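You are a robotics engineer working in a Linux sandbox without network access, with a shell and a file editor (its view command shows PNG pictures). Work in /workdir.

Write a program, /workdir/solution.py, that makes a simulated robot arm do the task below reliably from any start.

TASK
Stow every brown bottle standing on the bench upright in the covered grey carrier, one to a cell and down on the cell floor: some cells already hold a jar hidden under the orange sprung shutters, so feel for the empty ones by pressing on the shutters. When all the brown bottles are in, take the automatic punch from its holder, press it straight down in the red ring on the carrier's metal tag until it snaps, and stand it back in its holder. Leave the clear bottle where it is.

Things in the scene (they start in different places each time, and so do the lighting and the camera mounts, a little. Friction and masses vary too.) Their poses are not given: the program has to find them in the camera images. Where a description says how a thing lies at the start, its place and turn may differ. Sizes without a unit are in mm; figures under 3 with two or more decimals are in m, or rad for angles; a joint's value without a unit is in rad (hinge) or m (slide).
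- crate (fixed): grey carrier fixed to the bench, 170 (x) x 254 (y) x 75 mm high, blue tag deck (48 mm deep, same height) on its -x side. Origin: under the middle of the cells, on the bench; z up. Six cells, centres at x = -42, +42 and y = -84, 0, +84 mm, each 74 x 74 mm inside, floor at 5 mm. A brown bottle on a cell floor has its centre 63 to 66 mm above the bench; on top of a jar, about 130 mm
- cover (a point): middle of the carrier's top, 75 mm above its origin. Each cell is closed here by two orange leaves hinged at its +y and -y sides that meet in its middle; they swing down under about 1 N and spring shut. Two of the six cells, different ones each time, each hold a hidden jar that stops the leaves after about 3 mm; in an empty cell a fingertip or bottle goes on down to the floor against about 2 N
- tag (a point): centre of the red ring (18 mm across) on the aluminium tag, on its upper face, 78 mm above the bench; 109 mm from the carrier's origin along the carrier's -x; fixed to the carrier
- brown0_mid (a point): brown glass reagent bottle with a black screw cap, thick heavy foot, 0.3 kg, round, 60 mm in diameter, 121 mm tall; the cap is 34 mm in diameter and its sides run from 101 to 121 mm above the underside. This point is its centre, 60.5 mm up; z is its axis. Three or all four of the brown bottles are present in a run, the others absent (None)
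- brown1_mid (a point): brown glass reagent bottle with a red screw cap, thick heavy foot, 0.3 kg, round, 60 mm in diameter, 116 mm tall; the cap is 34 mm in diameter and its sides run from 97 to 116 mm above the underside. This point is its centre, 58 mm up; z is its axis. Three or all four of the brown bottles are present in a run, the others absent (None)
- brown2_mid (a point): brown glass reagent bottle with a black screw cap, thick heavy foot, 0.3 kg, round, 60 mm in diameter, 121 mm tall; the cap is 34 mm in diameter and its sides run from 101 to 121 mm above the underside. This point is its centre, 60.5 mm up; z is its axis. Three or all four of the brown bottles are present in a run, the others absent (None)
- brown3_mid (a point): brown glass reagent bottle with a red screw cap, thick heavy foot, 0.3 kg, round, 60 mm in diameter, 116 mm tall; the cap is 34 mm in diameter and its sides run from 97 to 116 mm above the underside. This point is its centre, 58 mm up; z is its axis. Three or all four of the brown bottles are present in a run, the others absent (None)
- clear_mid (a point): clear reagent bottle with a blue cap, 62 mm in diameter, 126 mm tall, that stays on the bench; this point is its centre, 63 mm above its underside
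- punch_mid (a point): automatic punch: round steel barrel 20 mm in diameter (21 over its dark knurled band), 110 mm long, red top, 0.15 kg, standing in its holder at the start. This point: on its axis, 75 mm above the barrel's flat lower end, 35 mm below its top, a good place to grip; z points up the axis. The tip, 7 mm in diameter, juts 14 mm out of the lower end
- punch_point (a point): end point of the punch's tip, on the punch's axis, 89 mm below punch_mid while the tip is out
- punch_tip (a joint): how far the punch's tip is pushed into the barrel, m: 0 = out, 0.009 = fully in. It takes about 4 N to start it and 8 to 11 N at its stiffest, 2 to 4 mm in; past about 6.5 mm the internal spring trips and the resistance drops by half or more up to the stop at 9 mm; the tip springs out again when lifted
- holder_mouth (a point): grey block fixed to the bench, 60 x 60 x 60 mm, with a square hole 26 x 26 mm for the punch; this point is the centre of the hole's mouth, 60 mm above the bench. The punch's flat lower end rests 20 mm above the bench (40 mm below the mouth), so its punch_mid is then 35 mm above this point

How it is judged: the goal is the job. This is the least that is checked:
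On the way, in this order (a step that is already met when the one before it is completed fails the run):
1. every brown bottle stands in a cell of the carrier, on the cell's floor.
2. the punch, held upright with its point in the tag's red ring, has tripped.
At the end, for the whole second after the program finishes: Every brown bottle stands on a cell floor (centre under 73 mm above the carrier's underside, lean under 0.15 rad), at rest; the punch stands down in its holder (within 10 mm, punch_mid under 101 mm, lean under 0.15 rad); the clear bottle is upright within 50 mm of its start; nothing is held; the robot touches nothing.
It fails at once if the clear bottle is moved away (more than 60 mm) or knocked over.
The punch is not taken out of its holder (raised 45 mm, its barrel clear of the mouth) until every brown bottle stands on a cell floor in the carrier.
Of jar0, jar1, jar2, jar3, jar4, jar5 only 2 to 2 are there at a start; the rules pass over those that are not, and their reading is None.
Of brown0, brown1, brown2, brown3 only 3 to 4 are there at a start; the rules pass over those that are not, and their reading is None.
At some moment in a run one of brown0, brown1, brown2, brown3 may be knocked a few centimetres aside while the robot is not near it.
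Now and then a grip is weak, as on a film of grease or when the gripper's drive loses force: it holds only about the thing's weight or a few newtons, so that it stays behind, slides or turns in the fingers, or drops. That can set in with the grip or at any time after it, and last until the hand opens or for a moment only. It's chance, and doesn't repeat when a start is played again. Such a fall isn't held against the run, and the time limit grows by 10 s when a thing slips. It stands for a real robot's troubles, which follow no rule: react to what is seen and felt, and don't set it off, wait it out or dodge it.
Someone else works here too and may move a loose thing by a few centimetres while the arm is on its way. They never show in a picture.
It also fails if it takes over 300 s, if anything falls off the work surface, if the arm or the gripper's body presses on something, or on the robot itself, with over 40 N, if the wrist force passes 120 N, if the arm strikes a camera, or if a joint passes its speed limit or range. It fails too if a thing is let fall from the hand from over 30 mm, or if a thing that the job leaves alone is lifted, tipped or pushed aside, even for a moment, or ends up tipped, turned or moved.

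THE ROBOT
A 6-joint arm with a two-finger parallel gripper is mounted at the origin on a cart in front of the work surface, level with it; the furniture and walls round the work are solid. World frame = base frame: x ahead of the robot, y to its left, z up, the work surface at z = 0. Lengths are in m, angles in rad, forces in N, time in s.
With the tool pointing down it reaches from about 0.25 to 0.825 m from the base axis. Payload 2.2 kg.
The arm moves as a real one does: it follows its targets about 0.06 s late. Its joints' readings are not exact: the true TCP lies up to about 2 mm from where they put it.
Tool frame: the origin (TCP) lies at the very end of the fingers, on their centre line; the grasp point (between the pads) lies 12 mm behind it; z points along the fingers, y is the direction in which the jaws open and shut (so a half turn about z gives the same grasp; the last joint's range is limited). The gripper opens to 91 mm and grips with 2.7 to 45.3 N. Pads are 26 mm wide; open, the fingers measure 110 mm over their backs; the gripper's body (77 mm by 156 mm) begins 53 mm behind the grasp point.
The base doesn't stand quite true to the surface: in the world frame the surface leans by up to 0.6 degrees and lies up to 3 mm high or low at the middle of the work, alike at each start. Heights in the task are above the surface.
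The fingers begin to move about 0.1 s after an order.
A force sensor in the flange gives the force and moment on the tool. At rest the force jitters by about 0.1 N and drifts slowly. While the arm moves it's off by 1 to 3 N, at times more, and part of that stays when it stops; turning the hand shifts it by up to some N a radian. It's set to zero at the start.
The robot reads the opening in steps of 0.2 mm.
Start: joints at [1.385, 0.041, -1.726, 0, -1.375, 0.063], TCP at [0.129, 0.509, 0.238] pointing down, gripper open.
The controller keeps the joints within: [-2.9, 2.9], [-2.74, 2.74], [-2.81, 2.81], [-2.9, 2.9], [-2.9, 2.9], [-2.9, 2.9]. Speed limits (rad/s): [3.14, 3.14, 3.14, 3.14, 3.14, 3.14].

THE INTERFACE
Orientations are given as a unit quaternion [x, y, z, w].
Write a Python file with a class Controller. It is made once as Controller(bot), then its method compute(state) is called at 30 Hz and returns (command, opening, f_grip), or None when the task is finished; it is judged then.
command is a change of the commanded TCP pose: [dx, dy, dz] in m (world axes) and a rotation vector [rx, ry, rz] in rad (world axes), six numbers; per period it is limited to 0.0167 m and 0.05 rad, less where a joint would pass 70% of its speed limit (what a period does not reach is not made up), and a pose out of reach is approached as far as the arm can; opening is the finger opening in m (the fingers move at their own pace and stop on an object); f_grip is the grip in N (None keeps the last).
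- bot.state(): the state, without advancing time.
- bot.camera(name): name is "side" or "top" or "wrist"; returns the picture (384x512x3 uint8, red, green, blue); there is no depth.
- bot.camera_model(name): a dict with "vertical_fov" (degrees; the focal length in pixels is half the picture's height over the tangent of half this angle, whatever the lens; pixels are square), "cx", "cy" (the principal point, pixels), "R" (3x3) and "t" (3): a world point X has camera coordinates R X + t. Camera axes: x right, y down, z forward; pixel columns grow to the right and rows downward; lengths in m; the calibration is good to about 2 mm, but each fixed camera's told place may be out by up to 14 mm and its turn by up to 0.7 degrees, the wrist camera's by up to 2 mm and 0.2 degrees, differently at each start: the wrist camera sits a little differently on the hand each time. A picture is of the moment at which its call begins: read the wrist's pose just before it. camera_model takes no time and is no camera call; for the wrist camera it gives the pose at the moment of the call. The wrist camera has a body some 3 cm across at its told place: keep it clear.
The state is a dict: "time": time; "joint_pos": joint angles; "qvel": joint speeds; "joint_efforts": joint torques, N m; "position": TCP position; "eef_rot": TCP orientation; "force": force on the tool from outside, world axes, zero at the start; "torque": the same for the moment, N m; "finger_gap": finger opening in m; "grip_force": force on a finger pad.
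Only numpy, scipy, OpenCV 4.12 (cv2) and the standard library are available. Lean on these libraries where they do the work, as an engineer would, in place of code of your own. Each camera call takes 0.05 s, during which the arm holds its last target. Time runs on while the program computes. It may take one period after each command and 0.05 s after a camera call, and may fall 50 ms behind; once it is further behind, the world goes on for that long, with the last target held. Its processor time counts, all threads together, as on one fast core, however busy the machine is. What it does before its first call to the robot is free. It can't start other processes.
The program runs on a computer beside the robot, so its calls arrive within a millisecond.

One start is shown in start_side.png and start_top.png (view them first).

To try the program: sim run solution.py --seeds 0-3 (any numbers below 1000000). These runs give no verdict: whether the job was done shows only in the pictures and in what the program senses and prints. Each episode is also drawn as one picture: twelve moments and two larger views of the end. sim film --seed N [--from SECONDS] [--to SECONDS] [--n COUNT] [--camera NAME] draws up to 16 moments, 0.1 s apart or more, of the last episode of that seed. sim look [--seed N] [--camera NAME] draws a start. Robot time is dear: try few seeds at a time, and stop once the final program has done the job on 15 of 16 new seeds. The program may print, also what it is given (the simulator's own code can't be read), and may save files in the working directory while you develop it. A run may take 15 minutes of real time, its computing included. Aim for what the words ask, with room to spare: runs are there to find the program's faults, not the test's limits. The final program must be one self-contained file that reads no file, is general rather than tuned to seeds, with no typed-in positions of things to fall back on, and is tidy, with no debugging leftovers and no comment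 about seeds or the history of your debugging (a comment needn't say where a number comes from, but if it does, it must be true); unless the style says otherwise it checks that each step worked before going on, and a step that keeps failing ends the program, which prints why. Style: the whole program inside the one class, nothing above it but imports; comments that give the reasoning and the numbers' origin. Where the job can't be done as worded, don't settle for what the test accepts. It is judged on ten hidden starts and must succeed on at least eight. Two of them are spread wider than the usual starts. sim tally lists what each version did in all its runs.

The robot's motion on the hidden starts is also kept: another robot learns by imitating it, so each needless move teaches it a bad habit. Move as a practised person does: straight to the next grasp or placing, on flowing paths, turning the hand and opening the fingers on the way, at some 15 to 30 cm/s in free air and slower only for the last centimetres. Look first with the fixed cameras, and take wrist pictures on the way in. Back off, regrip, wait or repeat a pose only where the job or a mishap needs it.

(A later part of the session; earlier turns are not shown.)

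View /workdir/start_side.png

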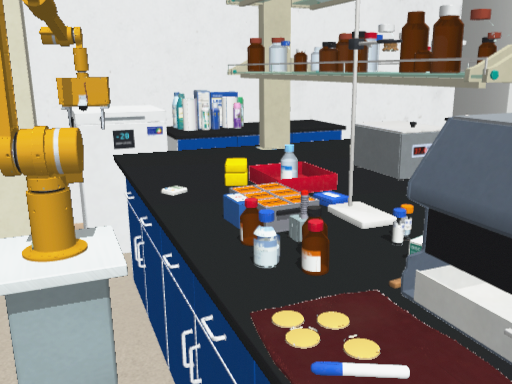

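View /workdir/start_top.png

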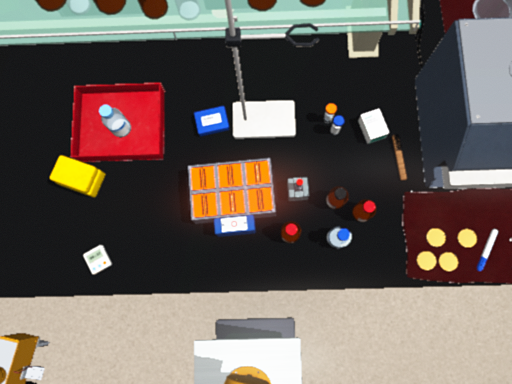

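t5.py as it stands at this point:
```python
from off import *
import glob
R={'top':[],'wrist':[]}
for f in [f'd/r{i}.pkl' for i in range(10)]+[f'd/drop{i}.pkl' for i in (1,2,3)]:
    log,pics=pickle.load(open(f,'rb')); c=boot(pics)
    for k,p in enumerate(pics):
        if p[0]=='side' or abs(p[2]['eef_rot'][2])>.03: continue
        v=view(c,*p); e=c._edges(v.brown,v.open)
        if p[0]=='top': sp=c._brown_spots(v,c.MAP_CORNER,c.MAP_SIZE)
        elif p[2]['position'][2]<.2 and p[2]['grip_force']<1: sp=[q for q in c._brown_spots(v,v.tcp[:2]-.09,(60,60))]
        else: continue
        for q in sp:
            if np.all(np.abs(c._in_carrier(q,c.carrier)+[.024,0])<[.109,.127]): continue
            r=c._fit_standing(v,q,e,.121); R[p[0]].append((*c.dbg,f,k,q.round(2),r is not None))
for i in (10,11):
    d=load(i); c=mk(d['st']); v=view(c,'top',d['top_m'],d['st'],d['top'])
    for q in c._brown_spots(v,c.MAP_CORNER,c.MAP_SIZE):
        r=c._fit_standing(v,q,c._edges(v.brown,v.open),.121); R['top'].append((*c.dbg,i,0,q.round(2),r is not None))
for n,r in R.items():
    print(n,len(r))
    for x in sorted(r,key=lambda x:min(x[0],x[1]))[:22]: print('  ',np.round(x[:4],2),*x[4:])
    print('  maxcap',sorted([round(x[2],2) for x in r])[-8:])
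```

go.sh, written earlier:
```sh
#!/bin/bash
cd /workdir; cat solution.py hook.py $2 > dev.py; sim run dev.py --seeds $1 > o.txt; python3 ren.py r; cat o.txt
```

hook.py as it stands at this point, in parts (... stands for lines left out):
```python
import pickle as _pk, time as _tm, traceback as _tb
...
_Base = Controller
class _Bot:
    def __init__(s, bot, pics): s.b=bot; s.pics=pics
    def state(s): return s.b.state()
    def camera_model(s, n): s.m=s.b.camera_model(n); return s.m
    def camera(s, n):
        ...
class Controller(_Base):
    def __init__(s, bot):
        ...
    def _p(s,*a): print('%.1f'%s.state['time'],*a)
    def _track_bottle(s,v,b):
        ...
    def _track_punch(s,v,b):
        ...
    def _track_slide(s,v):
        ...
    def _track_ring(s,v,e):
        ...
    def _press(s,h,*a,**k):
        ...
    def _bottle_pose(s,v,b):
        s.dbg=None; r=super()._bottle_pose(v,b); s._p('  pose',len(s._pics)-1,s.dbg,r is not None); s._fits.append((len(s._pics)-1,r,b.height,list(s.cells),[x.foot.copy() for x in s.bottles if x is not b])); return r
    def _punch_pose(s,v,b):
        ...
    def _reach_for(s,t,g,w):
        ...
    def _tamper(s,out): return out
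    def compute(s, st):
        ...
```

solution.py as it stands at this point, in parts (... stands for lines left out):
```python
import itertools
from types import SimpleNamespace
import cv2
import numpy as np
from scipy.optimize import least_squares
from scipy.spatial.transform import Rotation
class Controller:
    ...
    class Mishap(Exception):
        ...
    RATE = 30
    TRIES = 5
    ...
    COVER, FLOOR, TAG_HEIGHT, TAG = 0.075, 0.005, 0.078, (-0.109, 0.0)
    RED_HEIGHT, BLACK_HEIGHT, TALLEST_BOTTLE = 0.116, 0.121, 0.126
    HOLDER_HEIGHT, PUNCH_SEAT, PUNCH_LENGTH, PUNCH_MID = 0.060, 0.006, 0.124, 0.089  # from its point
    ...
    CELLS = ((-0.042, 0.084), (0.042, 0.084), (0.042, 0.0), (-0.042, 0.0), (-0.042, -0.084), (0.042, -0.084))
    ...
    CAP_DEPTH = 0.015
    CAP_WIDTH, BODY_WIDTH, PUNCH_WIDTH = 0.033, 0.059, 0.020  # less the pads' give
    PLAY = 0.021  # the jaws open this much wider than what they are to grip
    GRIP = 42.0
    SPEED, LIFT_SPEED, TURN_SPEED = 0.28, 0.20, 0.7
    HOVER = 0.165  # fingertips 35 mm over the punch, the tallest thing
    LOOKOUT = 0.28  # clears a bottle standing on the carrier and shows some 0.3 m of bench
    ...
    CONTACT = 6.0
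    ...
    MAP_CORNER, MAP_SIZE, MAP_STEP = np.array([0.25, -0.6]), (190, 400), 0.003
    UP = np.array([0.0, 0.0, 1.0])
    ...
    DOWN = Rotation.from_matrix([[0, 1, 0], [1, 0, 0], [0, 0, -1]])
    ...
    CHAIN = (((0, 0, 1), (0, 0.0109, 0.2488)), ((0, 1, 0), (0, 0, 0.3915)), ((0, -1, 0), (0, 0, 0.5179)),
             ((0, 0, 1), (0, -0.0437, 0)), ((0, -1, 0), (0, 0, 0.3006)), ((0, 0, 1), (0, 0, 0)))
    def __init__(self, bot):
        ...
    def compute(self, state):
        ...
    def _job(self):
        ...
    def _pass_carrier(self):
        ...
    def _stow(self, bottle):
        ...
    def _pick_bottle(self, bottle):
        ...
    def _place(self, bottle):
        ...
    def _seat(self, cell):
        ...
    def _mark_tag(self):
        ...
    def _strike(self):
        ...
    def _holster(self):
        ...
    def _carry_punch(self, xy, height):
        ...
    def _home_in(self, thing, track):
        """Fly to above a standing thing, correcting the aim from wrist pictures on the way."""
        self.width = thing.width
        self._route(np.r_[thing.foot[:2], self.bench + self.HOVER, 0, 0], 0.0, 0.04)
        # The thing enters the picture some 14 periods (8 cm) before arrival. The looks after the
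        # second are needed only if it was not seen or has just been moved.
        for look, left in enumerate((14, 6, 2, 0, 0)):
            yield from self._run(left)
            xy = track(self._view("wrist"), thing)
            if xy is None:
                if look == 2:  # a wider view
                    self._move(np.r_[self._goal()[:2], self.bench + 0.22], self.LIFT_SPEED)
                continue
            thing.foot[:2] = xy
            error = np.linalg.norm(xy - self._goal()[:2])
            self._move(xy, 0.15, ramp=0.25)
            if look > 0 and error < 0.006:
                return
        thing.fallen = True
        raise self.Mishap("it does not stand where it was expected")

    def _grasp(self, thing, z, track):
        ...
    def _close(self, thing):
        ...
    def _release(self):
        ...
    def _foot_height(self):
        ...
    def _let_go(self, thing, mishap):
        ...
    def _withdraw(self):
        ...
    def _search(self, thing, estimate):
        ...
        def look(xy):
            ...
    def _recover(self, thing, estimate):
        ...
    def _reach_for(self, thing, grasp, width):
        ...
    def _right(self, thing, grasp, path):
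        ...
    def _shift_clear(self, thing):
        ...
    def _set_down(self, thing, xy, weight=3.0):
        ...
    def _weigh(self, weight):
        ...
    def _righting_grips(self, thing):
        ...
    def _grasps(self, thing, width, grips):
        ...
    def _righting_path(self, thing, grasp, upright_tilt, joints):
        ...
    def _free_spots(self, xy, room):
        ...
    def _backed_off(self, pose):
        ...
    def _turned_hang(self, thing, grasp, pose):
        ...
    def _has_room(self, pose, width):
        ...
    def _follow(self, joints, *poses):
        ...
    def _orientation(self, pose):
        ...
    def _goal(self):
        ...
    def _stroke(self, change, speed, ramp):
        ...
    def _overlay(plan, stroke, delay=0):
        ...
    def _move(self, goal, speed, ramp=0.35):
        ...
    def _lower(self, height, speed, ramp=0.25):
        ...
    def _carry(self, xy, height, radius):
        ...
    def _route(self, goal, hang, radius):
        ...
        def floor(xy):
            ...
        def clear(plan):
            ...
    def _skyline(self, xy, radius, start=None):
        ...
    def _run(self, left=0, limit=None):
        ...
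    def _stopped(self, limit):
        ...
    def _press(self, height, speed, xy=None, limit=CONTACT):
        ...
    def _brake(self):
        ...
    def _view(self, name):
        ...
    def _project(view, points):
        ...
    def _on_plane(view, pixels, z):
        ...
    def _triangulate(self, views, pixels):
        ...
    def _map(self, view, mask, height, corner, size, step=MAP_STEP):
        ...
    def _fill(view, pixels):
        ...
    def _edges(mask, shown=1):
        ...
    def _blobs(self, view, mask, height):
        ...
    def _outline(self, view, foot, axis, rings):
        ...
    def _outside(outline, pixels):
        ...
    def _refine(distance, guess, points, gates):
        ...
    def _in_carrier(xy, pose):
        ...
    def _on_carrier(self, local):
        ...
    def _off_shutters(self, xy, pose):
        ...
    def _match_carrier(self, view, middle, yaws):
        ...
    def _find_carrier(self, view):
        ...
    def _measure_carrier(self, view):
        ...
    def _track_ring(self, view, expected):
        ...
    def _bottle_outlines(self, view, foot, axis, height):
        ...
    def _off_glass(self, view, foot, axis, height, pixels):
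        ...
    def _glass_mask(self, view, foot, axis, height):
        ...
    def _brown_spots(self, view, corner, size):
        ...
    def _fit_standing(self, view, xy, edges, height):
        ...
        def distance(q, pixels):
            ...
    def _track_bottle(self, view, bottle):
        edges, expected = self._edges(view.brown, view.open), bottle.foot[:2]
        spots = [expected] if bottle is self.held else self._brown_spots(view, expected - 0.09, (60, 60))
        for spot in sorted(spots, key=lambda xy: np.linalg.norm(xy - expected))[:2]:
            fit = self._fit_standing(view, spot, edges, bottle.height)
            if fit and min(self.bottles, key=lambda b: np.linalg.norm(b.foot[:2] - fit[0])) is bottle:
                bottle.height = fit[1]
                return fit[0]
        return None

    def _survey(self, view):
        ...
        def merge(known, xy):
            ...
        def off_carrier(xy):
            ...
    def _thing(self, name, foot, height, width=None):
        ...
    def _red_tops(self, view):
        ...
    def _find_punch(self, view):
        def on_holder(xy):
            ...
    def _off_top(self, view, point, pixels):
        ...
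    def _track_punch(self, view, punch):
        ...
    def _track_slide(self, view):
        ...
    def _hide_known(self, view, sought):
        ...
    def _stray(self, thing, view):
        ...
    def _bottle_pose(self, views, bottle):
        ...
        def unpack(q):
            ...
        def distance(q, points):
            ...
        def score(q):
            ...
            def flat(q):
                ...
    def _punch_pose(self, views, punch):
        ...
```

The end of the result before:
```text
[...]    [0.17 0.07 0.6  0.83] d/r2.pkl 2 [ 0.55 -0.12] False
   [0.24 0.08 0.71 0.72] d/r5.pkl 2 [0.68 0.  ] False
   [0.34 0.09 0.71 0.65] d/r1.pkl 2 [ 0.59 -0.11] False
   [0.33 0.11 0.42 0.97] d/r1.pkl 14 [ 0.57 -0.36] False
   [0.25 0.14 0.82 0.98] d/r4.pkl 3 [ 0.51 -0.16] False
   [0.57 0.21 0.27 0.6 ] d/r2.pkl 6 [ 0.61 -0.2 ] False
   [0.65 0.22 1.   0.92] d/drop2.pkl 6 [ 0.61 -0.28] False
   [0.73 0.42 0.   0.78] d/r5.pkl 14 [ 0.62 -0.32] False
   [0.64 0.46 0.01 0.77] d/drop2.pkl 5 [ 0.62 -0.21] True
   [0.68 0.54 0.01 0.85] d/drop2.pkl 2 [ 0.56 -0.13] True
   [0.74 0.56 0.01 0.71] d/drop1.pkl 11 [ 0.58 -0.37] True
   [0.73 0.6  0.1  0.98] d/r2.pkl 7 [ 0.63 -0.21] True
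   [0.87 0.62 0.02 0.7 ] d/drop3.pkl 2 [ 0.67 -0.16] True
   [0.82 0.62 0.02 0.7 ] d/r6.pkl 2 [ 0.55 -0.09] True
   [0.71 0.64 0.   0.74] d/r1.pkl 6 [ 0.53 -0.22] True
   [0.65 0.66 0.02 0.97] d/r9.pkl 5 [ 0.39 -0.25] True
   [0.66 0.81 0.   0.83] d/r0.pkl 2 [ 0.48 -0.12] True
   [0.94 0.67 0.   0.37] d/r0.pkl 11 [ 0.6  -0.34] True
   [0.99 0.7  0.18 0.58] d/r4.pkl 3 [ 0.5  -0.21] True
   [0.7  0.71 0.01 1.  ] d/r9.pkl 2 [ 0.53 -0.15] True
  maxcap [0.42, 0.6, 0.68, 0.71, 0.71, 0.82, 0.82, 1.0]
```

```bash
cd /workdir; cat >> t5.py <<'E'
print('=====')
for x in sorted([x for x in R['top'] if x[0]>.3],key=lambda x:min(x[0],x[1]))[:24]: print('  ',np.round(x[:4],2),*x[4:])
ims=[]
for f,k in [('d/r2.pkl',6),('d/r2.pkl',7),('d/r1.pkl',14),('d/r5.pkl',14),('d/r3.pkl',2),('d/r2.pkl',2)]:
    log,pics=pickle.load(open(f,'rb')); c=boot(pics); v=view(c,*pics[k]); im=pics[k][3][:,:,::-1].copy(); e=c._edges(v.brown,v.open); im[e[:,1].astype(int),e[:,0].astype(int)]=(255,0,255)
    for q in c._brown_spots(v,v.tcp[:2]-.09,(60,60)):
        r=c._fit_standing(v,q,e,.121); cv2.circle(im,np.int32(c._project(v,np.r_[q,.04])[0]),3,(255,255,0),-1)
        if r:
            for ol in c._bottle_outlines(v,np.r_[r[0],c.bench],c.UP,r[1]): cv2.polylines(im,[np.int32(ol*16)],True,(0,255,0),1,16,4)
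    ims.append(im)
cv2.imwrite('a.png',np.vstack([np.hstack(ims[:3]),np.hstack(ims[3:])]))
E
python3 t5.py | sed -n '/=====/,$p'
```

View /workdir/a.png

```text
=====
   [0.49 0.14 0.09 1.  ] d/drop2.pkl 14 [ 0.56 -0.13] False
   [0.34 0.21 1.   1.  ] d/drop3.pkl 14 [ 0.54 -0.04] False
   [0.35 0.22 0.95 1.  ] d/drop1.pkl 14 [0.32 0.13] False
   [0.43 0.26 0.99 1.  ] d/drop2.pkl 14 [ 0.47 -0.09] False
   [0.86 0.33 0.96 1.  ] d/drop1.pkl 14 [0.38 0.13] False
   [0.8  0.35 0.14 1.  ] d/drop3.pkl 14 [ 0.64 -0.03] False
   [0.91 0.38 1.   1.  ] d/drop2.pkl 14 [ 0.52 -0.11] False
   [0.67 0.39 0.46 1.  ] d/drop2.pkl 14 [0.37 0.03] False
   [0.89 0.42 0.99 1.  ] d/drop3.pkl 14 [ 0.59 -0.05] False
   [0.49 0.44 0.11 1.  ] d/drop2.pkl 14 [0.42 0.03] False
   [0.67 0.62 0.03 1.  ] d/r5.pkl 0 [ 0.61 -0.33] True
   [0.66 0.62 0.03 1.  ] d/r5.pkl 5 [ 0.61 -0.33] True
   [0.67 0.62 0.04 1.  ] d/r5.pkl 9 [ 0.61 -0.33] True
   [0.67 0.62 0.04 1.  ] d/r5.pkl 13 [ 0.61 -0.33] True
   [0.68 0.63 0.03 1.  ] 10 0 [ 0.6  -0.15] True
   [0.77 0.65 0.04 1.  ] d/r8.pkl 0 [ 0.64 -0.24] True
   [0.76 0.65 0.02 1.  ] d/r8.pkl 4 [ 0.64 -0.24] True
   [0.7  0.65 0.04 1.  ] d/r7.pkl 0 [ 0.38 -0.42] True
   [0.69 0.67 0.03 1.  ] d/r7.pkl 4 [ 0.38 -0.42] True
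   [0.7  0.67 0.04 1.  ] d/r7.pkl 7 [ 0.38 -0.42] True
   [0.67 0.69 0.04 1.  ] d/r5.pkl 0 [ 0.69 -0.02] True
   [0.76 0.68 0.05 1.  ] 11 0 [ 0.58 -0.22] True
   [0.71 0.69 0.06 1.  ] d/r3.pkl 34 [ 0.53 -0.38] True
   [0.81 0.69 0.03 1.  ] d/r2.pkl 9 [ 0.36 -0.39] True
```

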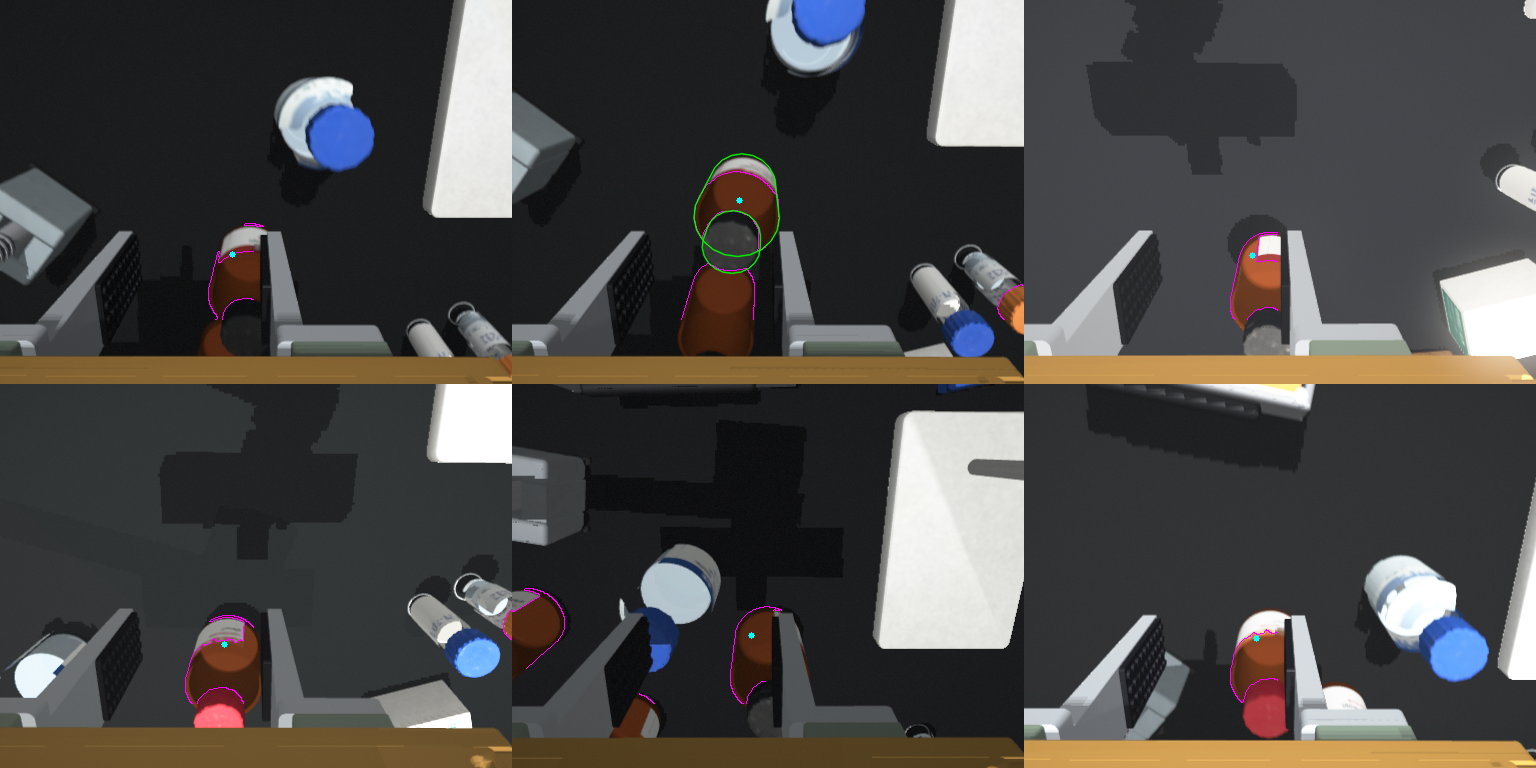

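```bash
cd /workdir; python3 - <<'E'
import re
s=open('solution.py').read()
def rep(a,b,n=1):
    global s
    assert s.count(a)>=1,a
    s=s.replace(a,b)
def between(a,b,new):
    global s
    i=s.index(a); j=s.index(b,i); s=s[:i]+new+s[j:]
s=re.sub(r" *self\.dbg = .*\n","",s)
between("        # The thing enters the picture","        thing.fallen = True\n",'''        # The first look, some 5 cm out, catches a thing that has been moved; a finger often hides
        # part of it then, so the fine aim is left to the second. The rest are for when that fails.
        for look, left in enumerate((12, 6, 2, 0, 0, 0)):
            yield from self._run(left)
            xy = track(self._view("wrist"), thing)
            if xy is None:
                if look == 2:  # a wider view
                    self._move(np.r_[self._goal()[:2], self.bench + 0.22], self.LIFT_SPEED)
                continue
            error = np.linalg.norm(xy - self._goal()[:2])
            if look > 0 or error > 0.01:
                thing.foot[:2] = xy
                self._move(xy, 0.15, ramp=0.25)
            if look > 0 and error < 0.01:
                return
''')
rep("""        spots = [expected] if bottle is self.held else self._brown_spots(view, expected - 0.09, (60, 60))
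        for spot in sorted(spots, key=lambda xy: np.linalg.norm(xy - expected))[:2]:
""","""        spots = [] if bottle is self.held else self._brown_spots(view, expected - 0.09, (60, 60))
        for spot in [expected] + sorted(spots, key=lambda xy: np.linalg.norm(xy - expected))[:2]:
""")
open('solution.py','w').write(s)
E
sed -i 's/s.dbg=None; //; s/len(s._pics)-1,s.dbg,r is not None/len(s._pics)-1,r/' hook.py; wc solution.py; awk 'length>130' solution.py | wc -l; sed -n 1,480p solution.py
```

```bash
cd /workdir; ./go.sh 20-25 | cut -c1-200 | grep -v -e printed -e drawn -e ' id '; cat > sp.py <<'E'
import sys,pickle,numpy as np,cv2
log,_=pickle.load(open(f'd/r{sys.argv[1]}.pkl','rb'))
t=np.array([l['time'] for l in log]);P=np.array([l['position'] for l in log]); v=np.linalg.norm(np.diff(P,axis=0),axis=1)/np.diff(t)
im=np.full((900,1800,3),255,'u1')
def pl(x,y,c): cv2.polylines(im,[np.int32(np.c_[x,y]*16)],False,c,1,16,4)
X=t/t[-1]*1780+10
for s in (0,.1,.2,.3): pl([0,1800],[400-s*1000]*2,(200,200,200))
pl(X[1:],400-v*1000,(200,0,0)); pl(X,400-P[:,2]*1000,(0,140,0))
pl(50+(P[:,1]+.5)*1500,880-P[:,2]*1500,(0,0,200)); cv2.imwrite('a.png',im)
E
python3 sp.py 21
```

View /workdir/a.png

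```text
 1103  7396 62989 solution.py
7
import itertools
from types import SimpleNamespace

import cv2
import numpy as np
from scipy.optimize import least_squares
from scipy.spatial.transform import Rotation


class Controller:
    """Stows the brown bottles in the carrier, then marks its tag with the punch.

    The top camera finds everything roughly and the wrist camera corrects it on the way in.
    Each bottle is itself the feeler for the shutters: where a jar stops it, it moves one cell on.

    The job is a generator that yields once per control period. It lays smooth strokes over one
    another in `plan`, which is how moves blend and how a target is corrected without stopping.
    A pose is (x, y, z, yaw, tilt); tilt is about the jaw axis, which always stays level.
    """

    class Mishap(Exception):
        """A step went wrong in a way that another try can mend."""

    RATE = 30
    TRIES = 5

    # Sizes from the task description; heights are above the bench.
    COVER, FLOOR, TAG_HEIGHT, TAG = 0.075, 0.005, 0.078, (-0.109, 0.0)
    RED_HEIGHT, BLACK_HEIGHT, TALLEST_BOTTLE = 0.116, 0.121, 0.126
    HOLDER_HEIGHT, PUNCH_SEAT, PUNCH_LENGTH, PUNCH_MID = 0.060, 0.006, 0.124, 0.089  # from its point
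    # The row farthest from the bottles comes first, so that no bottle is carried over a stowed
    # one; the order snakes, so that the next cell to try is a neighbour.
    CELLS = ((-0.042, 0.084), (0.042, 0.084), (0.042, 0.0), (-0.042, 0.0), (-0.042, -0.084), (0.042, -0.084))

    # The cap's sides are 19 to 20 mm tall. Fingers that reach all the way down them wedge on the
    # bottle's shoulder and can pop off, so they stop 15 mm below the top.
    CAP_DEPTH = 0.015
    CAP_WIDTH, BODY_WIDTH, PUNCH_WIDTH = 0.033, 0.059, 0.020  # less the pads' give
    PLAY = 0.021  # the jaws open this much wider than what they are to grip
    GRIP = 42.0
    SPEED, LIFT_SPEED, TURN_SPEED = 0.28, 0.20, 0.7
    HOVER = 0.165  # fingertips 35 mm over the punch, the tallest thing
    LOOKOUT = 0.28  # clears a bottle standing on the carrier and shows some 0.3 m of bench
    # Upward force beyond the empty hand's that means "stopped". The shutters' 2 N is less than
    # a bottle's weight, and the sensor is off by up to 3 N in motion.
    CONTACT = 6.0

    # Maps of the bench cover the arm's reach, 0.25 to 0.82 m ahead and 0.6 m to each side.
    MAP_CORNER, MAP_SIZE, MAP_STEP = np.array([0.25, -0.6]), (190, 400), 0.003
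    UP = np.array([0.0, 0.0, 1.0])
    # Yaw 0: jaws along x, wrist camera on the +y side. From there it looks toward the bottles as
    # the hand leaves the carrier, and it stays away from the things at the back of the bench.
    DOWN = Rotation.from_matrix([[0, 1, 0], [1, 0, 0], [0, 0, -1]])
    # Each joint's axis and the link after it, fitted to logged joint angles and TCP poses.
    CHAIN = (((0, 0, 1), (0, 0.0109, 0.2488)), ((0, 1, 0), (0, 0, 0.3915)), ((0, -1, 0), (0, 0, 0.5179)),
             ((0, 0, 1), (0, -0.0437, 0)), ((0, -1, 0), (0, 0, 0.3006)), ((0, 0, 1), (0, 0, 0)))

    def __init__(self, bot):
        cv2.setNumThreads(1)
        self.bot = bot
        self.state = bot.state()
        self.rotation = Rotation.from_quat(self.state["eef_rot"])
        jaw = self.rotation.apply([0, 1, 0])
        self.pose = np.r_[self.state["position"], np.arctan2(jaw[1], jaw[0]), 0.0]  # as commanded
        self.plan = np.zeros((0, 5))  # the coming periods' changes of pose
        self.width, self.shut = self.CAP_WIDTH, False  # what the jaws are set for
        self.zero = 0.0  # vertical force reading with the hand empty
        self.held = None  # the thing in the hand
        self.hang = np.zeros(3)  # from the TCP to the held thing's lower end
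        self.bench = 0.0  # height of the bench
        self.shift = np.zeros(2)  # error of the top camera
        self.carrier = None  # x, y, z, yaw
        self.cells = ["unknown"] * len(self.CELLS)
        self.bottles = []  # brown bottles still to stow
        self.others = []  # blue caps: the clear bottle is one of them
        self.punch = self.holder = None
        self.bare = False  # map of where the bench has been seen bare
        self.job = self._job()

    def compute(self, state):
        self.state = state
        try:
            if self.held and state["finger_gap"] < self.width - 0.007:
                self.job.throw(self.Mishap("it slipped out of the fingers"))
            else:
                next(self.job)
        except StopIteration:
            return None
        except RuntimeError as reason:
            print("Stopped:", reason)
            return None
        step = self.plan[:1].sum(axis=0)
        self.plan = self.plan[1:]
        self.pose = self.pose + step
        before, self.rotation = self.rotation, self._orientation(self.pose)
        command = np.r_[step[:3], (self.rotation * before.inv()).as_rotvec()]
        return command, 0.0 if self.shut else self.width + self.PLAY, self.GRIP

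    # ------------------------------------------------------------------ the job

    def _job(self):
        view = self._view("top")
        self.carrier = self._find_carrier(view)
        self.punch = self._find_punch(view)
        self.holder = self.punch.foot[:2].copy()
        self._survey(view)
        yield from self._pass_carrier()
        while self.bottles:
            yield from self._stow(min(self.bottles, key=lambda b: np.linalg.norm(b.foot - self.carrier[:3])))
            # With the hand at the carrier the top camera sees what has been moved meanwhile.
            self._survey(self._view("top"))
        if self.cells.count("bottle") < 3:
            raise RuntimeError("fewer than three brown bottles were found")
        yield from self._mark_tag()
        print("Done:", self.cells.count("bottle"), "bottles stowed, tag marked, punch back in its holder")

    def _pass_carrier(self):
        """Swing past the carrier on the way to the first bottle and measure it from above."""
        self._move(np.r_[self.carrier[:2] - [0.05, 0], 0.23, 0, 0], self.SPEED, ramp=0.5)
        for left in (16, 0, 0):
            yield from self._run(left)
            pose = self._measure_carrier(self._view("wrist"))
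            if pose is not None:
                break
        else:
            raise RuntimeError("the wrist camera does not find the carrier")
        # The top camera's error is nearly the same all over the bench.
        error = pose[:3] - self.carrier[:3]
        self.carrier, self.bench, self.shift = pose, pose[2], error[:2]
        self.holder += self.shift
        for thing in self.bottles + self.others + [self.punch]:
            thing.foot = thing.foot + error

    def _stow(self, bottle):
        for _ in range(self.TRIES):
            try:
                if bottle.fallen and not (yield from self._recover(bottle, self._bottle_pose)):
                    break
                if not self.held:
                    yield from self._pick_bottle(bottle)
                yield from self._place(bottle)
                break
            except self.Mishap as mishap:
                yield from self._let_go(bottle, mishap)
        else:
            raise RuntimeError(f"a bottle is still not stowed after {self.TRIES} tries")
        self.bottles = [b for b in self.bottles if b is not bottle]

    def _pick_bottle(self, bottle):
        yield from self._home_in(bottle, self._track_bottle)
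        yield from self._grasp(bottle, bottle.foot[2] + bottle.height - self.CAP_DEPTH, self._track_bottle)

    def _place(self, bottle):
        """Press the bottle on one cell's shutters after another until it goes through."""
        foot = self.pose[:3] + self.hang
        cell = int(np.argmin([np.linalg.norm(foot[:2] - self._on_carrier(c)) for c in self.CELLS]))
        # A dropped bottle may have found a cell by itself and need only be seated.
        if np.linalg.norm(foot[:2] - self._on_carrier(self.CELLS[cell])) < 0.015 and foot[2] < self.bench + 0.06:
            if (yield from self._seat(cell)):
                return
        while "unknown" in self.cells and self.cells.count("jar") <= 2:
            cell = self.cells.index("unknown")
            xy = self._on_carrier(self.CELLS[cell])
            self._carry(xy, self.COVER + 0.012, 0.03)
            yield from self._run(12)
            # A jar stops the leaves after 3 mm, or 5 mm later if the cap slides up a weak grip.
            stopped = (yield from self._run(5, self.CONTACT)) or (yield from self._press(self.COVER - 0.008, 0.035, xy))
            if not stopped and (yield from self._seat(cell)):
                return
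            self.cells[cell] = "jar"
        # There are only two jars, so a bottle askew in the fingers has been catching on the walls.
        self.cells = [state if state == "bottle" else "unknown" for state in self.cells]
        yield from self._set_down(bottle, self._free_spots(self.pose[:2], 0.065)[0])
        raise self.Mishap("more cells felt blocked than there are jars")

    def _seat(self, cell):
        """Lower the bottle to the cell's floor and let go; False if it does not get there."""
        self._lower(self.FLOOR + 0.014, 0.14)
        stopped = (yield from self._run(5, self.CONTACT)) or (yield from self._press(self.FLOOR - 0.012, 0.035))
        # It meets the floor early by as much as the cap has slid down the fingers.
        if self._foot_height() > self.FLOOR + self.CAP_DEPTH + 0.003:
            return False
        if not stopped and self.state["force"][2] - self.zero < -2.0:
            raise RuntimeError("the bottle still hangs in the fingers where the cell's floor should be")
        yield from self._release()
        self.cells[cell] = "bottle"
        return True

    def _mark_tag(self):
        punch, marked = self.punch, False
        for _ in range(self.TRIES):
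            try:
                if punch.fallen:
                    yield from self._recover(punch, self._punch_pose)
                    if marked:
                        return (yield from self._run())
                yield from self._home_in(punch, self._track_punch)
                if marked:  # it slid from the fingers into the holder and has been seen there
                    return (yield from self._run())
                if not punch.touched:
                    self.holder = punch.foot[:2].copy()
                # The grasp point, 12 mm behind the TCP, goes to punch_mid.
                yield from self._grasp(punch, punch.foot[2] + self.PUNCH_MID - 0.012, self._track_punch)
                marked = yield from self._strike()
                yield from self._holster()
                if marked:
                    self._move(np.r_[self.pose[:2], self.bench + self.HOVER], self.LIFT_SPEED)
                    return (yield from self._run())
                print("The punch did not trip; taking a fresh grip")
            except self.Mishap as mishap:
                yield from self._let_go(punch, mishap)
        raise RuntimeError(f"the punching is still not done after {self.TRIES} tries")

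    def _strike(self):
        """Press the punch in the ring down to its stop; True if it tripped."""
        ring = self._on_carrier(self.TAG)
        view = yield from self._carry_punch(ring, self.TAG_HEIGHT + 0.010)
        ring = self._track_ring(view, ring)
        self._move(np.r_[ring - self.hang[:2]], 0.05, ramp=0.2)
        yield from self._run(5)
        # The spring gives 11 N at most, so 15 N is the stop at 9 mm. The barrel's depth, with any
        # slide in the fingers taken off, confirms that it went past the trip at 6.5 mm.
        stopped = yield from self._press(self.TAG_HEIGHT - 0.015, 0.02, ring, 15.0)
        self._track_slide(self._view("wrist"))
        return stopped and self._foot_height() < self.TAG_HEIGHT - 0.0065

    def _holster(self):
        """Stand the punch in its holder, feeling round for the hole if it catches."""
        yield from self._carry_punch(self.holder, self.HOLDER_HEIGHT + 0.010)
        yield from self._run(5)
        # The barrel has 3 mm of play on each side.
        rings = [r * np.array([np.cos(a), np.sin(a)]) for r, n in ((0, 1), (0.003, 6), (0.006, 10))
                 for a in np.arange(n) * 2 * np.pi / n]
        for offset in rings:
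            xy = self.holder + offset
            self._move(xy - self.hang[:2], 0.05, ramp=0.2)
            if not (yield from self._press(self.PUNCH_SEAT + 0.011, 0.055, xy)):
                yield from self._press(self.PUNCH_SEAT - 0.004, 0.018)
            self._track_slide(self._view("wrist"))
            if self._foot_height() < self.PUNCH_SEAT + 0.005:
                self.punch.foot, self.punch.fallen = np.r_[xy, self.bench + self.PUNCH_SEAT], False
                return (yield from self._release())
            self._lower(self._foot_height() + 0.008, 0.05)
            yield from self._run()
        raise RuntimeError("the punch does not go down into its holder")

    def _carry_punch(self, xy, height):
        """Carry the punch's point to just above a place. Returns a view from the way in.

        The punch can slide far down a weak grip and still be held, so its hang is measured
        again whenever the pads' force dips, and once more before arriving."""
        for _ in range(2 * self.TRIES):
            self._carry(xy, height, 0.011)
            pad, dipped = self.state["grip_force"], False
            while len(self.plan) > 14 and not dipped:
                yield
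                pad, dipped = self.state["grip_force"], self.state["grip_force"] < 0.92 * pad - 0.5
            if dipped:
                yield from self._brake()
            view = self._view("wrist")
            if abs(self._track_slide(view)) < 0.004 and not dipped:
                return view
            yield from self._brake()
        raise RuntimeError("the punch keeps sliding in the fingers")

    # ------------------------------------------------------------------ gripping

    def _home_in(self, thing, track):
        """Fly to above a standing thing, correcting the aim from wrist pictures on the way."""
        self.width = thing.width
        self._route(np.r_[thing.foot[:2], self.bench + self.HOVER, 0, 0], 0.0, 0.04)
        # The first look, some 5 cm out, catches a thing that has been moved; a finger often hides
        # part of it then, so the fine aim is left to the second. The rest are for when that fails.
        for look, left in enumerate((12, 6, 2, 0, 0, 0)):
            yield from self._run(left)
            xy = track(self._view("wrist"), thing)
            if xy is None:
                if look == 2:  # a wider view
                    self._move(np.r_[self._goal()[:2], self.bench + 0.22], self.LIFT_SPEED)
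                continue
            error = np.linalg.norm(xy - self._goal()[:2])
            if look > 0 or error > 0.01:
                thing.foot[:2] = xy
                self._move(xy, 0.15, ramp=0.25)
            if look > 0 and error < 0.01:
                return
        thing.fallen = True
        raise self.Mishap("it does not stand where it was expected")

    def _grasp(self, thing, z, track):
        self._move(np.r_[thing.foot[:2], z], 0.13)
        yield from self._close(thing)
        # Seen by the same camera as its destination, the thing's place in the hand cancels that
        # camera's mounting error.
        xy = track(self._view("wrist"), thing)
        if xy is not None:
            if np.linalg.norm(xy - self.state["position"][:2]) > 0.008:
                thing.foot[:2], self.held = xy, None
                raise self.Mishap("it sits at the edge of the pads")
            self.hang[:2] = xy - self.state["position"][:2]

    def _close(self, thing):
        """Finish the approach and shut the fingers, which take some 0.3 s to arrive."""
        self.zero = self.state["force"][2]
        if (yield from self._run(4, self.CONTACT)):
            raise self.Mishap("the fingers ran into something")
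        self.shut, free, firm = True, [self.state["force"][2]], 0
        for _ in range(self.RATE):
            yield
            if self.state["grip_force"] < 0.5:
                free.append(self.state["force"][2])
            firm += self.state["grip_force"] > 1.0
            if firm == 2:
                break
        if abs(self.state["finger_gap"] - self.width) > 0.005:
            raise self.Mishap(f"the fingers stopped at {self.state['finger_gap'] * 1000:.0f} mm")
        self.zero = np.median(free[-5:])
        self.held, self.hang, thing.touched = thing, thing.foot - self.state["position"], True

    def _release(self):
        self.held, self.shut = None, False
        for _ in range(self.RATE):
            yield
            if self.state["finger_gap"] > self.width + 0.004:
                return
        raise RuntimeError("the fingers do not open")

    def _foot_height(self):
        return self.state["position"][2] + self.hang[2] - self.bench

    # ------------------------------------------------------------------ after a mishap

    def _let_go(self, thing, mishap):
        """Stop, open the hand and note where to look for the thing."""
        print(f"{self.state['time']:.1f} s, {thing.name}: {mishap}")
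        if self.held:
            foot = self.state["position"] + self.hang
            if thing is self.punch:
                thing.fallen |= np.linalg.norm(foot[:2] - self.holder) > 0.015
            else:
                # From a few centimetres over the bare bench the heavy foot lands upright.
                thing.fallen |= self._foot_height() > 0.06 or self._skyline(foot[None, :2], 0.03)[0] > 0
            if thing.fallen or thing is not self.punch:
                thing.foot[:2] = foot[:2]
        self.held, self.shut = None, False
        yield from self._brake()
        if thing.fallen:
            yield from self._withdraw()

    def _withdraw(self):
        """Back out along the fingers, then rise and turn the hand to its usual attitude."""
        self._move(self._backed_off(self._goal()), 0.12)
        yield from self._run(6)
        self._move(np.r_[self._goal()[:2], max(self._goal()[2], self.bench + 0.22)], self.LIFT_SPEED)
        yield from self._run(8)
        self._move(np.r_[self._goal()[:3], 0, 0], self.SPEED)
        yield from self._run(6)

    def _search(self, thing, estimate):
        """Find a fallen thing's pose from wrist views to either side of it."""
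        def look(xy):
            radius = np.linalg.norm(xy)
            self._route(np.r_[xy * np.clip(radius, 0.3, 0.75) / radius, self.bench + self.LOOKOUT, 0, 0], 0.0, 0.04)
            yield from self._run()
            return self._hide_known(self._view("wrist"), thing)

        xy = thing.foot[:2]
        for _ in range(3):
            xy = self._stray(thing, (yield from look(xy - [0, 0.03])))
            if xy is None:  # it has rolled away: clear the top camera's view of the bench
                yield from look(self.carrier[:2] + [-0.25, 0.3])
                xy = self._stray(thing, self._hide_known(self._view("top"), thing))
                if xy is None:
                    return False
            views = []
            for side in (-0.07, 0.07):
                views.append((yield from look(xy + [side, -0.02])))
            pose = estimate(views, thing)
            if pose is not None:
                thing.foot, thing.axis = pose
                return True
        return False

    def _recover(self, thing, estimate):
        """Get a fallen thing upright: a bottle on the bench or in the hand, the punch in its holder.

        False only for a bottle that was never there, the top camera having been mistaken."""
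        for _ in range(2):
            if not (yield from self._search(thing, estimate)):
                if thing.touched or thing is self.punch:
                    raise RuntimeError(f"the {thing.name} is nowhere to be seen")
                return False
            if thing is not self.punch and thing.axis[2] > np.cos(0.1):
                # So small a lean is the fit's error, which is least half way up.
                thing.foot, thing.axis = thing.foot + 0.06 * (thing.axis - self.UP), self.UP
                if self._skyline(thing.foot[None, :2], 0.0)[0]:  # on or in the carrier
                    yield from self._reach_for(thing, np.r_[thing.foot + (thing.height - self.CAP_DEPTH) * self.UP, 0, 0], thing.width)
                else:
                    thing.foot[2] = self.bench
                thing.fallen = False
                return True
            for grasp, tilt, joints in self._grasps(thing, thing.width, self._righting_grips(thing)):
                path = self._righting_path(thing, grasp, tilt, joints)
                if path:
                    yield from self._right(thing, grasp, path)
                    return True
            yield from self._shift_clear(thing)
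        raise RuntimeError(f"the fallen {thing.name} cannot be stood up")

    def _reach_for(self, thing, grasp, width):
        self.width, ready = width, self._backed_off(grasp)
        self._move(np.r_[ready[:2], self.pose[2], ready[3:]], self.SPEED)
        yield from self._run(10)
        self._move(ready, 0.15)
        if (yield from self._run(4, np.inf)):
            raise self.Mishap("the hand ran into something")
        self._move(grasp, 0.06)
        yield from self._close(thing)

    def _right(self, thing, grasp, path):
        yield from self._reach_for(thing, grasp, thing.width)
        # Along its own axis a leaning bottle comes out from under the shutters without a catch.
        self._move(self.pose[:3] + 0.03 * (thing.axis[2] * thing.axis + self.UP), 0.08)
        if (yield from self._run(4, np.inf)):
            raise self.Mishap("it is stuck")
        self.hang = self._turned_hang(thing, grasp, path[-1])
        for pose in path[:-1]:
            self._move(pose, 0.2)
            yield from self._run(8)
        if thing is self.punch:
            self._lower(self.HOLDER_HEIGHT + 0.02, self.LIFT_SPEED, 0.35)
            yield from self._weigh(1.5)
            yield from self._holster()
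            yield from self._withdraw()
        else:
            yield from self._set_down(thing, path[-1][:2] + self.hang[:2])

    def _shift_clear(self, thing):
        """Lay a thing that is too hemmed in for righting in the open, held wherever it can be."""
        if thing is self.punch:
            width, weight, grips = self.PUNCH_WIDTH, 1.5, itertools.product((0, -0.3, -0.55, -0.8, 0.3), (0.07, 0.05, 0.03))
        else:  # tilted more, the gripper's body would meet the bottle
            width, weight, grips = self.BODY_WIDTH, 3.0, itertools.product((0, -0.3, 0.3), (0.045, 0.02))
        lying = abs(thing.axis[2]) < 0.25
        for grasp, _, joints in self._grasps(thing, width, list(grips) * int(lying)):
            middle = thing.foot[:2] + 0.06 * thing.axis[:2]
            for spot in self._free_spots(middle, 0.11):
                there = np.r_[grasp[:2] + spot - middle, self.bench + 0.18, grasp[3:]]
                path = [np.r_[grasp[:2], there[2:]], there]
                if self._follow(joints, grasp, *path) is not None:
                    yield from self._reach_for(thing, grasp, width)
                    self.hang[2] -= width / 2
                    for pose in path:
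                        self._move(pose, 0.2)
                        yield from self._run(6)
                    yield from self._set_down(thing, there[:2] + self.hang[:2], weight)
                    thing.foot[:2], thing.fallen = spot, True
                    return
        raise RuntimeError(f"the hand cannot get at the fallen {thing.name}")

    def _set_down(self, thing, xy, weight=3.0):
        self._carry(xy, 0.025, 0.04)
        yield from self._weigh(weight)
        yield from self._press(-0.012, 0.04)
        thing.foot, thing.fallen = np.r_[xy, self.bench], False
        yield from self._release()
        yield from self._withdraw()

    def _weigh(self, weight):
        """Turning the hand shifts the force reading: zero it anew, the thing's weight allowed for."""
        yield from self._run()
        for _ in range(4):
            yield
        self.zero = self.state["force"][2] + weight

    def _righting_grips(self, thing):
        """Ways to hold a leaning thing for righting it, best first: (hand's lean, height along it).

        At best the hand takes up half the lean before gripping and half after, so that it never
        has to lie flat."""
```

```text
seed 20: ran (33.22 s, 0.17 s of it while the program computed)
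  peaks (forces smoothed over 0.04 s; joint_speed as a share of its limit): {'wrist_N': 19.8, 'joint_speed': 0.28}; upsets: ['brown1 was moved 26 mm at 2.6 s']
    2.9   track 2  [-21.2  19.9]
    7.7   stop at 4.5 (to -7.0) [   0.9   -0.  -100.9] err 
    9.5   track 7  [-0.3  3.5]
    13.8   stop at 4.6 (to -7.0) [   1.5   -0.1 -100.9] err 
    16.1   track 10  [-1.4  7.6]
    16.4   track 11  [-0.9  7.6]
    20.5   stop at 73.3 (to 67.0) [   1.    -0.4 -105.9] err [ 0.2 -0.3]
    22.9   stop at 5.4 (to -7.0) [   1.    -0.4 -105.9] err 
    24.0   punch 14 [0. 2.]
    24.3   punch 15 [0.4 2.3]
    25.5   punch 16 [ 0.8 -0.1]
    26.6   ring [1.3 1.6] hang [  1.3  -0.9 -76.7]
    28.2   stop at 67.7 (to 63.0) [  1.3  -0.9 -76.7] err [0.6 0.6]
    30.9   stop at 5.9 (to 2.0) [  1.3  -0.9 -76.7] err 
    Done: 3 bottles stowed, tag marked, punch back in its holder
seed 21: ran (52.33 s, 0.27 s of it while the program computed)
  peaks (forces smoothed over 0.04 s; joint_speed as a share of its limit): {'wrist_N': 23.93, 'joint_speed': 0.26}; upsets: ['brown0 knocked at 44.6 s']
    3.2   track 3  [0.8 4.1]
    7.8   stop at 4.7 (to -7.0) [   1.3    0.  -100.9] err 
    9.8   track 6  [2.2 6.3]
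    10.1   track 7  [1.6 5.2]
    14.7   stop at 4.2 (to -7.0) [   1.9    0.2 -105.9] err 
    16.6   track 10  [-0.2  6.3]
    16.9   track 11  [0.2 6. ]
    20.3   stop at 72.3 (to 67.0) [   0.4   -0.2 -100.8] err [-0.  -0.3]
    21.5   stop at 75.2 (to 67.0) [   0.4   -0.2 -100.8] err [-0.1  0.3]
    22.7   stop at 75.4 (to 67.0) [   0.4   -0.2 -100.8] err [-0.1  0.1]
    24.9   stop at 2.8 (to -12.0) [   0.4   -0.2 -100.8] err 
    26.2 s, bottle: more cells felt blocked than there are jars
    26.7   track 13  [ 3.  -6.4]
    26.9   track 14  [ 2.8 -6.2]
    31.2   stop at 4.7 (to -7.0) [   0.5   -0.6 -100.8] err 
    33.5   track 17  [2.3 8.3]
    33.8   track 18  [2.9 8.3]
    37.6   stop at 71.7 (to 67.0) [   0.    -0.3 -106. ] err [ 0.3 -0.2]
    38.9   stop at 71.8 (to 67.0) [   0.    -0.3 -106. ] err [-0.2  0.5]
    41.3   stop at 4.0 (to -7.0) [   0.    -0.3 -106. ] err 
    42.4   punch 21 [2.7 5.8]
    42.6   punch 22 [3.  5.9]
    43.9   punch 23 [ 0.9 -0.3]
    45.3   ring [0.7 0.8] hang [  1.4  -0.7 -76.6]
    47.0   stop at 67.7 (to 63.0) [  1.4  -0.7 -76.6] err [ 1.1 -0.6]
    50.0   stop at 5.9 (to 2.0) [  1.4  -0.7 -76.6] err 
    Done: 4 bottles stowed, tag marked, punch back in its holder
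seed 22: ran (42.37 s, 0.2 s of it while the program computed)
  peaks (forces smoothed over 0.04 s; joint_speed as a share of its limit): {'wrist_N': 19.62, 'joint_speed': 0.28}
    3.0   track 2  [1.9 2.6]
    3.2   track 3  [1.9 2.9]
    6.6   stop at 72.6 (to 67.0) [   0.9   -0.2 -101. ] err [0.9 0.2]
    7.9   stop at 72.6 (to 67.0) [   0.9   -0.2 -101. ] err [-0.   0.2]
    10.2   stop at 4.4 (to -7.0) [   0.9   -0.2 -101. ] err 
    12.0   track 6  [1.1 3.8]
    12.2   track 7  [1.5 5.1]
    16.6   stop at 4.3 (to -7.0) [   1.4   -0.5 -105.9] err 
    18.7   track 10  [1.9 5.9]
    18.9   track 11  [2.7 5.9]
    23.4   stop at 4.2 (to -7.0) [  -0.1   -1.1 -106. ] err 
    25.5   track 14  [4.2 4.6]
    25.7   track 15  [4.8 5.7]
    30.6   stop at 3.7 (to -7.0) [   1.1   -0.9 -100.9] err 
    32.0   punch 18 [4.  2.1]
    32.2   punch 19 [4.1 2.4]
    33.5   punch 20 [ 0.9 -0.5]
    35.5   ring [1.  0.9] hang [  1.5  -0.9 -76.7]
    37.2   stop at 65.9 (to 63.0) [  1.5  -0.9 -76.7] err [ 0.3 -0.7]
    37.2   slide 3
    40.1   stop at 7.2 (to 2.0) [  1.5  -0.9 -73.7] err 
    Done: 4 bottles stowed, tag marked, punch back in its holder
seed 23: ran (40.54 s, 0.14 s of it while the program computed)
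  peaks (forces smoothed over 0.04 s; joint_speed as a share of its limit): {'wrist_N': 18.92, 'joint_speed': 0.23}; upsets: ['brown0 was moved 27 mm at 2.5 s', 'brown3 knocked at 36.3 s']
    3.0   track 2  [23.9 17.9]
    4.7 s, bottle: it slipped out of the fingers
    8.6   stop at 72.6 (to 67.0) [   2.1   -1.1 -106.1] err [0.1 0.7]
    11.0   stop at 4.4 (to -7.0) [   2.1   -1.1 -106.1] err 
    13.5   track 9  [5.1 0.7]
    13.7   track 10  [6.  1.1]
    18.8   stop at 3.9 (to -7.0) [   1.4   -1.1 -100.8] err 
    21.3   track 13  [5.4 0.8]
    21.5   track 14  [6.  2.3]
    25.9   stop at 71.3 (to 67.0) [   1.4   -0.4 -106.2] err [1.4 0.1]
    28.2   stop at 3.7 (to -7.0) [   1.4   -0.4 -106.2] err 
    29.8   punch 17 [6.1 0. ]
    30.0   punch 18 [6.8 0.3]
    31.3   punch 19 [ 1.2 -0.2]
    33.1   ring [1.1 0.7] hang [  1.4  -0.9 -76.8]
    34.8   stop at 67.3 (to 63.0) [  1.4  -0.9 -76.8] err [0.1 0.6]
    38.3   stop at 5.9 (to 2.0) [  1.4  -0.9 -76.8] err 
    Done: 3 bottles stowed, tag marked, punch back in its holder
seed 24: ran (73.08 s, 4.33 s of it while the program computed)
  peaks (forces smoothed over 0.04 s; joint_speed as a share of its limit): {'wrist_N': 19.42, 'joint_speed': 0.36}; upsets: ['brown0 was moved 35 mm at 3.8 s', 'brown1 knocked at 32.8 s']
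    4.8 s, bottle: it slipped out of the fingers
    9.9   stop at 4.6 (to -7.0) [  -0.1   -0.4 -100.8] err 
    12.2   track 9  [-3.9  2.3]
    12.5   track 10  [-3.4  2.5]
    18.0   stop at 4.1 (to -7.0) [  -0.9   -0.7 -105.9] err 
    20.9   track 13  [-3.2  1.6]
    21.1   track 14  [-2.5  1.9]
    26.4   stop at 3.8 (to -7.0) [  -1.1   -1.7 -105.9] err 
    29.3   track 17  None
    29.6   track 18  None
    29.8   track 19  None
    30.4   track 20  None
    30.4   track 21  None
    30.4   track 22  None
    30.4 s, bottle: it does not stand where it was expected
    40.1   pose 27 (array([ 0.4368, -0.2141,  0.045 ]), array([0.0582, 0.5265, 0.8482]))
    40.1   reach [ 0.4435 -0.1536  0.1362 -0.1101 -0.2791] 0.033
    44.5 s, bottle: the fingers stopped at 0 mm
    48.4   pose 30 (array([ 0.4356, -0.2167,  0.0324]), array([0.0535, 0.5525, 0.8318]))
    48.4   reach [ 0.4418 -0.1532  0.1217 -0.0966 -0.2942] 0.033
    52.9 s, bottle: the fingers stopped at 0 mm
    57.0   pose 33 (array([ 0.4362, -0.2161,  0.0367]), array([0.0529, 0.5471, 0.8354]))
    57.0   reach [ 0.4422 -0.1532  0.1265 -0.0963 -0.291 ] 0.033
    61.5 s, bottle: the fingers stopped at 0 mm
    65.5   pose 36 (array([ 0.4386, -0.2197,  0.0224]), array([-0.0298,  0.5524,  0.8331]))
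    65.5   reach [ 0.4351 -0.1562  0.1119  0.0539 -0.2931] 0.033
    70.1 s, bottle: the fingers stopped at 0 mm
    Stopped: a bottle is still not stowed after 5 tries
seed 25: ran (39.68 s, 0.33 s of it while the program computed)
  peaks (forces smoothed over 0.04 s; joint_speed as a share of its limit): {'wrist_N': 20.9, 'joint_speed': 0.3}
    3.4   track 2  [-2.6 -2. ]
    8.8   stop at 4.0 (to -7.0) [  -0.9   -0.7 -101.1] err 
    11.8   track 6  [-3.2 -3.6]
    12.0   track 7  [-2.9 -3.6]
    16.6   stop at 71.4 (to 67.0) [   0.2   -0.5 -100.9] err [0.1 0.7]
    18.9   stop at 3.6 (to -7.0) [   0.2   -0.5 -100.9] err 
    21.7   track 10  [-5.5 -0.4]
    22.0   track 11  [-4.9 -0.5]
    26.3   stop at 71.2 (to 67.0) [  -1.    -1.6 -105.9] err [0.2 0.8]
    28.7   stop at 3.3 (to -7.0) [  -1.    -1.6 -105.9] err 
    29.8   punch 14 None
    30.1   punch 15 [ 0.4 -1.4]
    31.3   punch 16 [-0.8 -0.5]
    32.8   ring [0.5 1. ] hang [ -0.4  -1.1 -76.8]
    34.4   stop at 67.8 (to 63.0) [ -0.4  -1.1 -76.8] err [0.5 0.5]
    37.4   stop at 5.9 (to 2.0) [ -0.4  -1.1 -76.8] err 
    Done: 3 bottles stowed, tag marked, punch back in its holder
6 run
```

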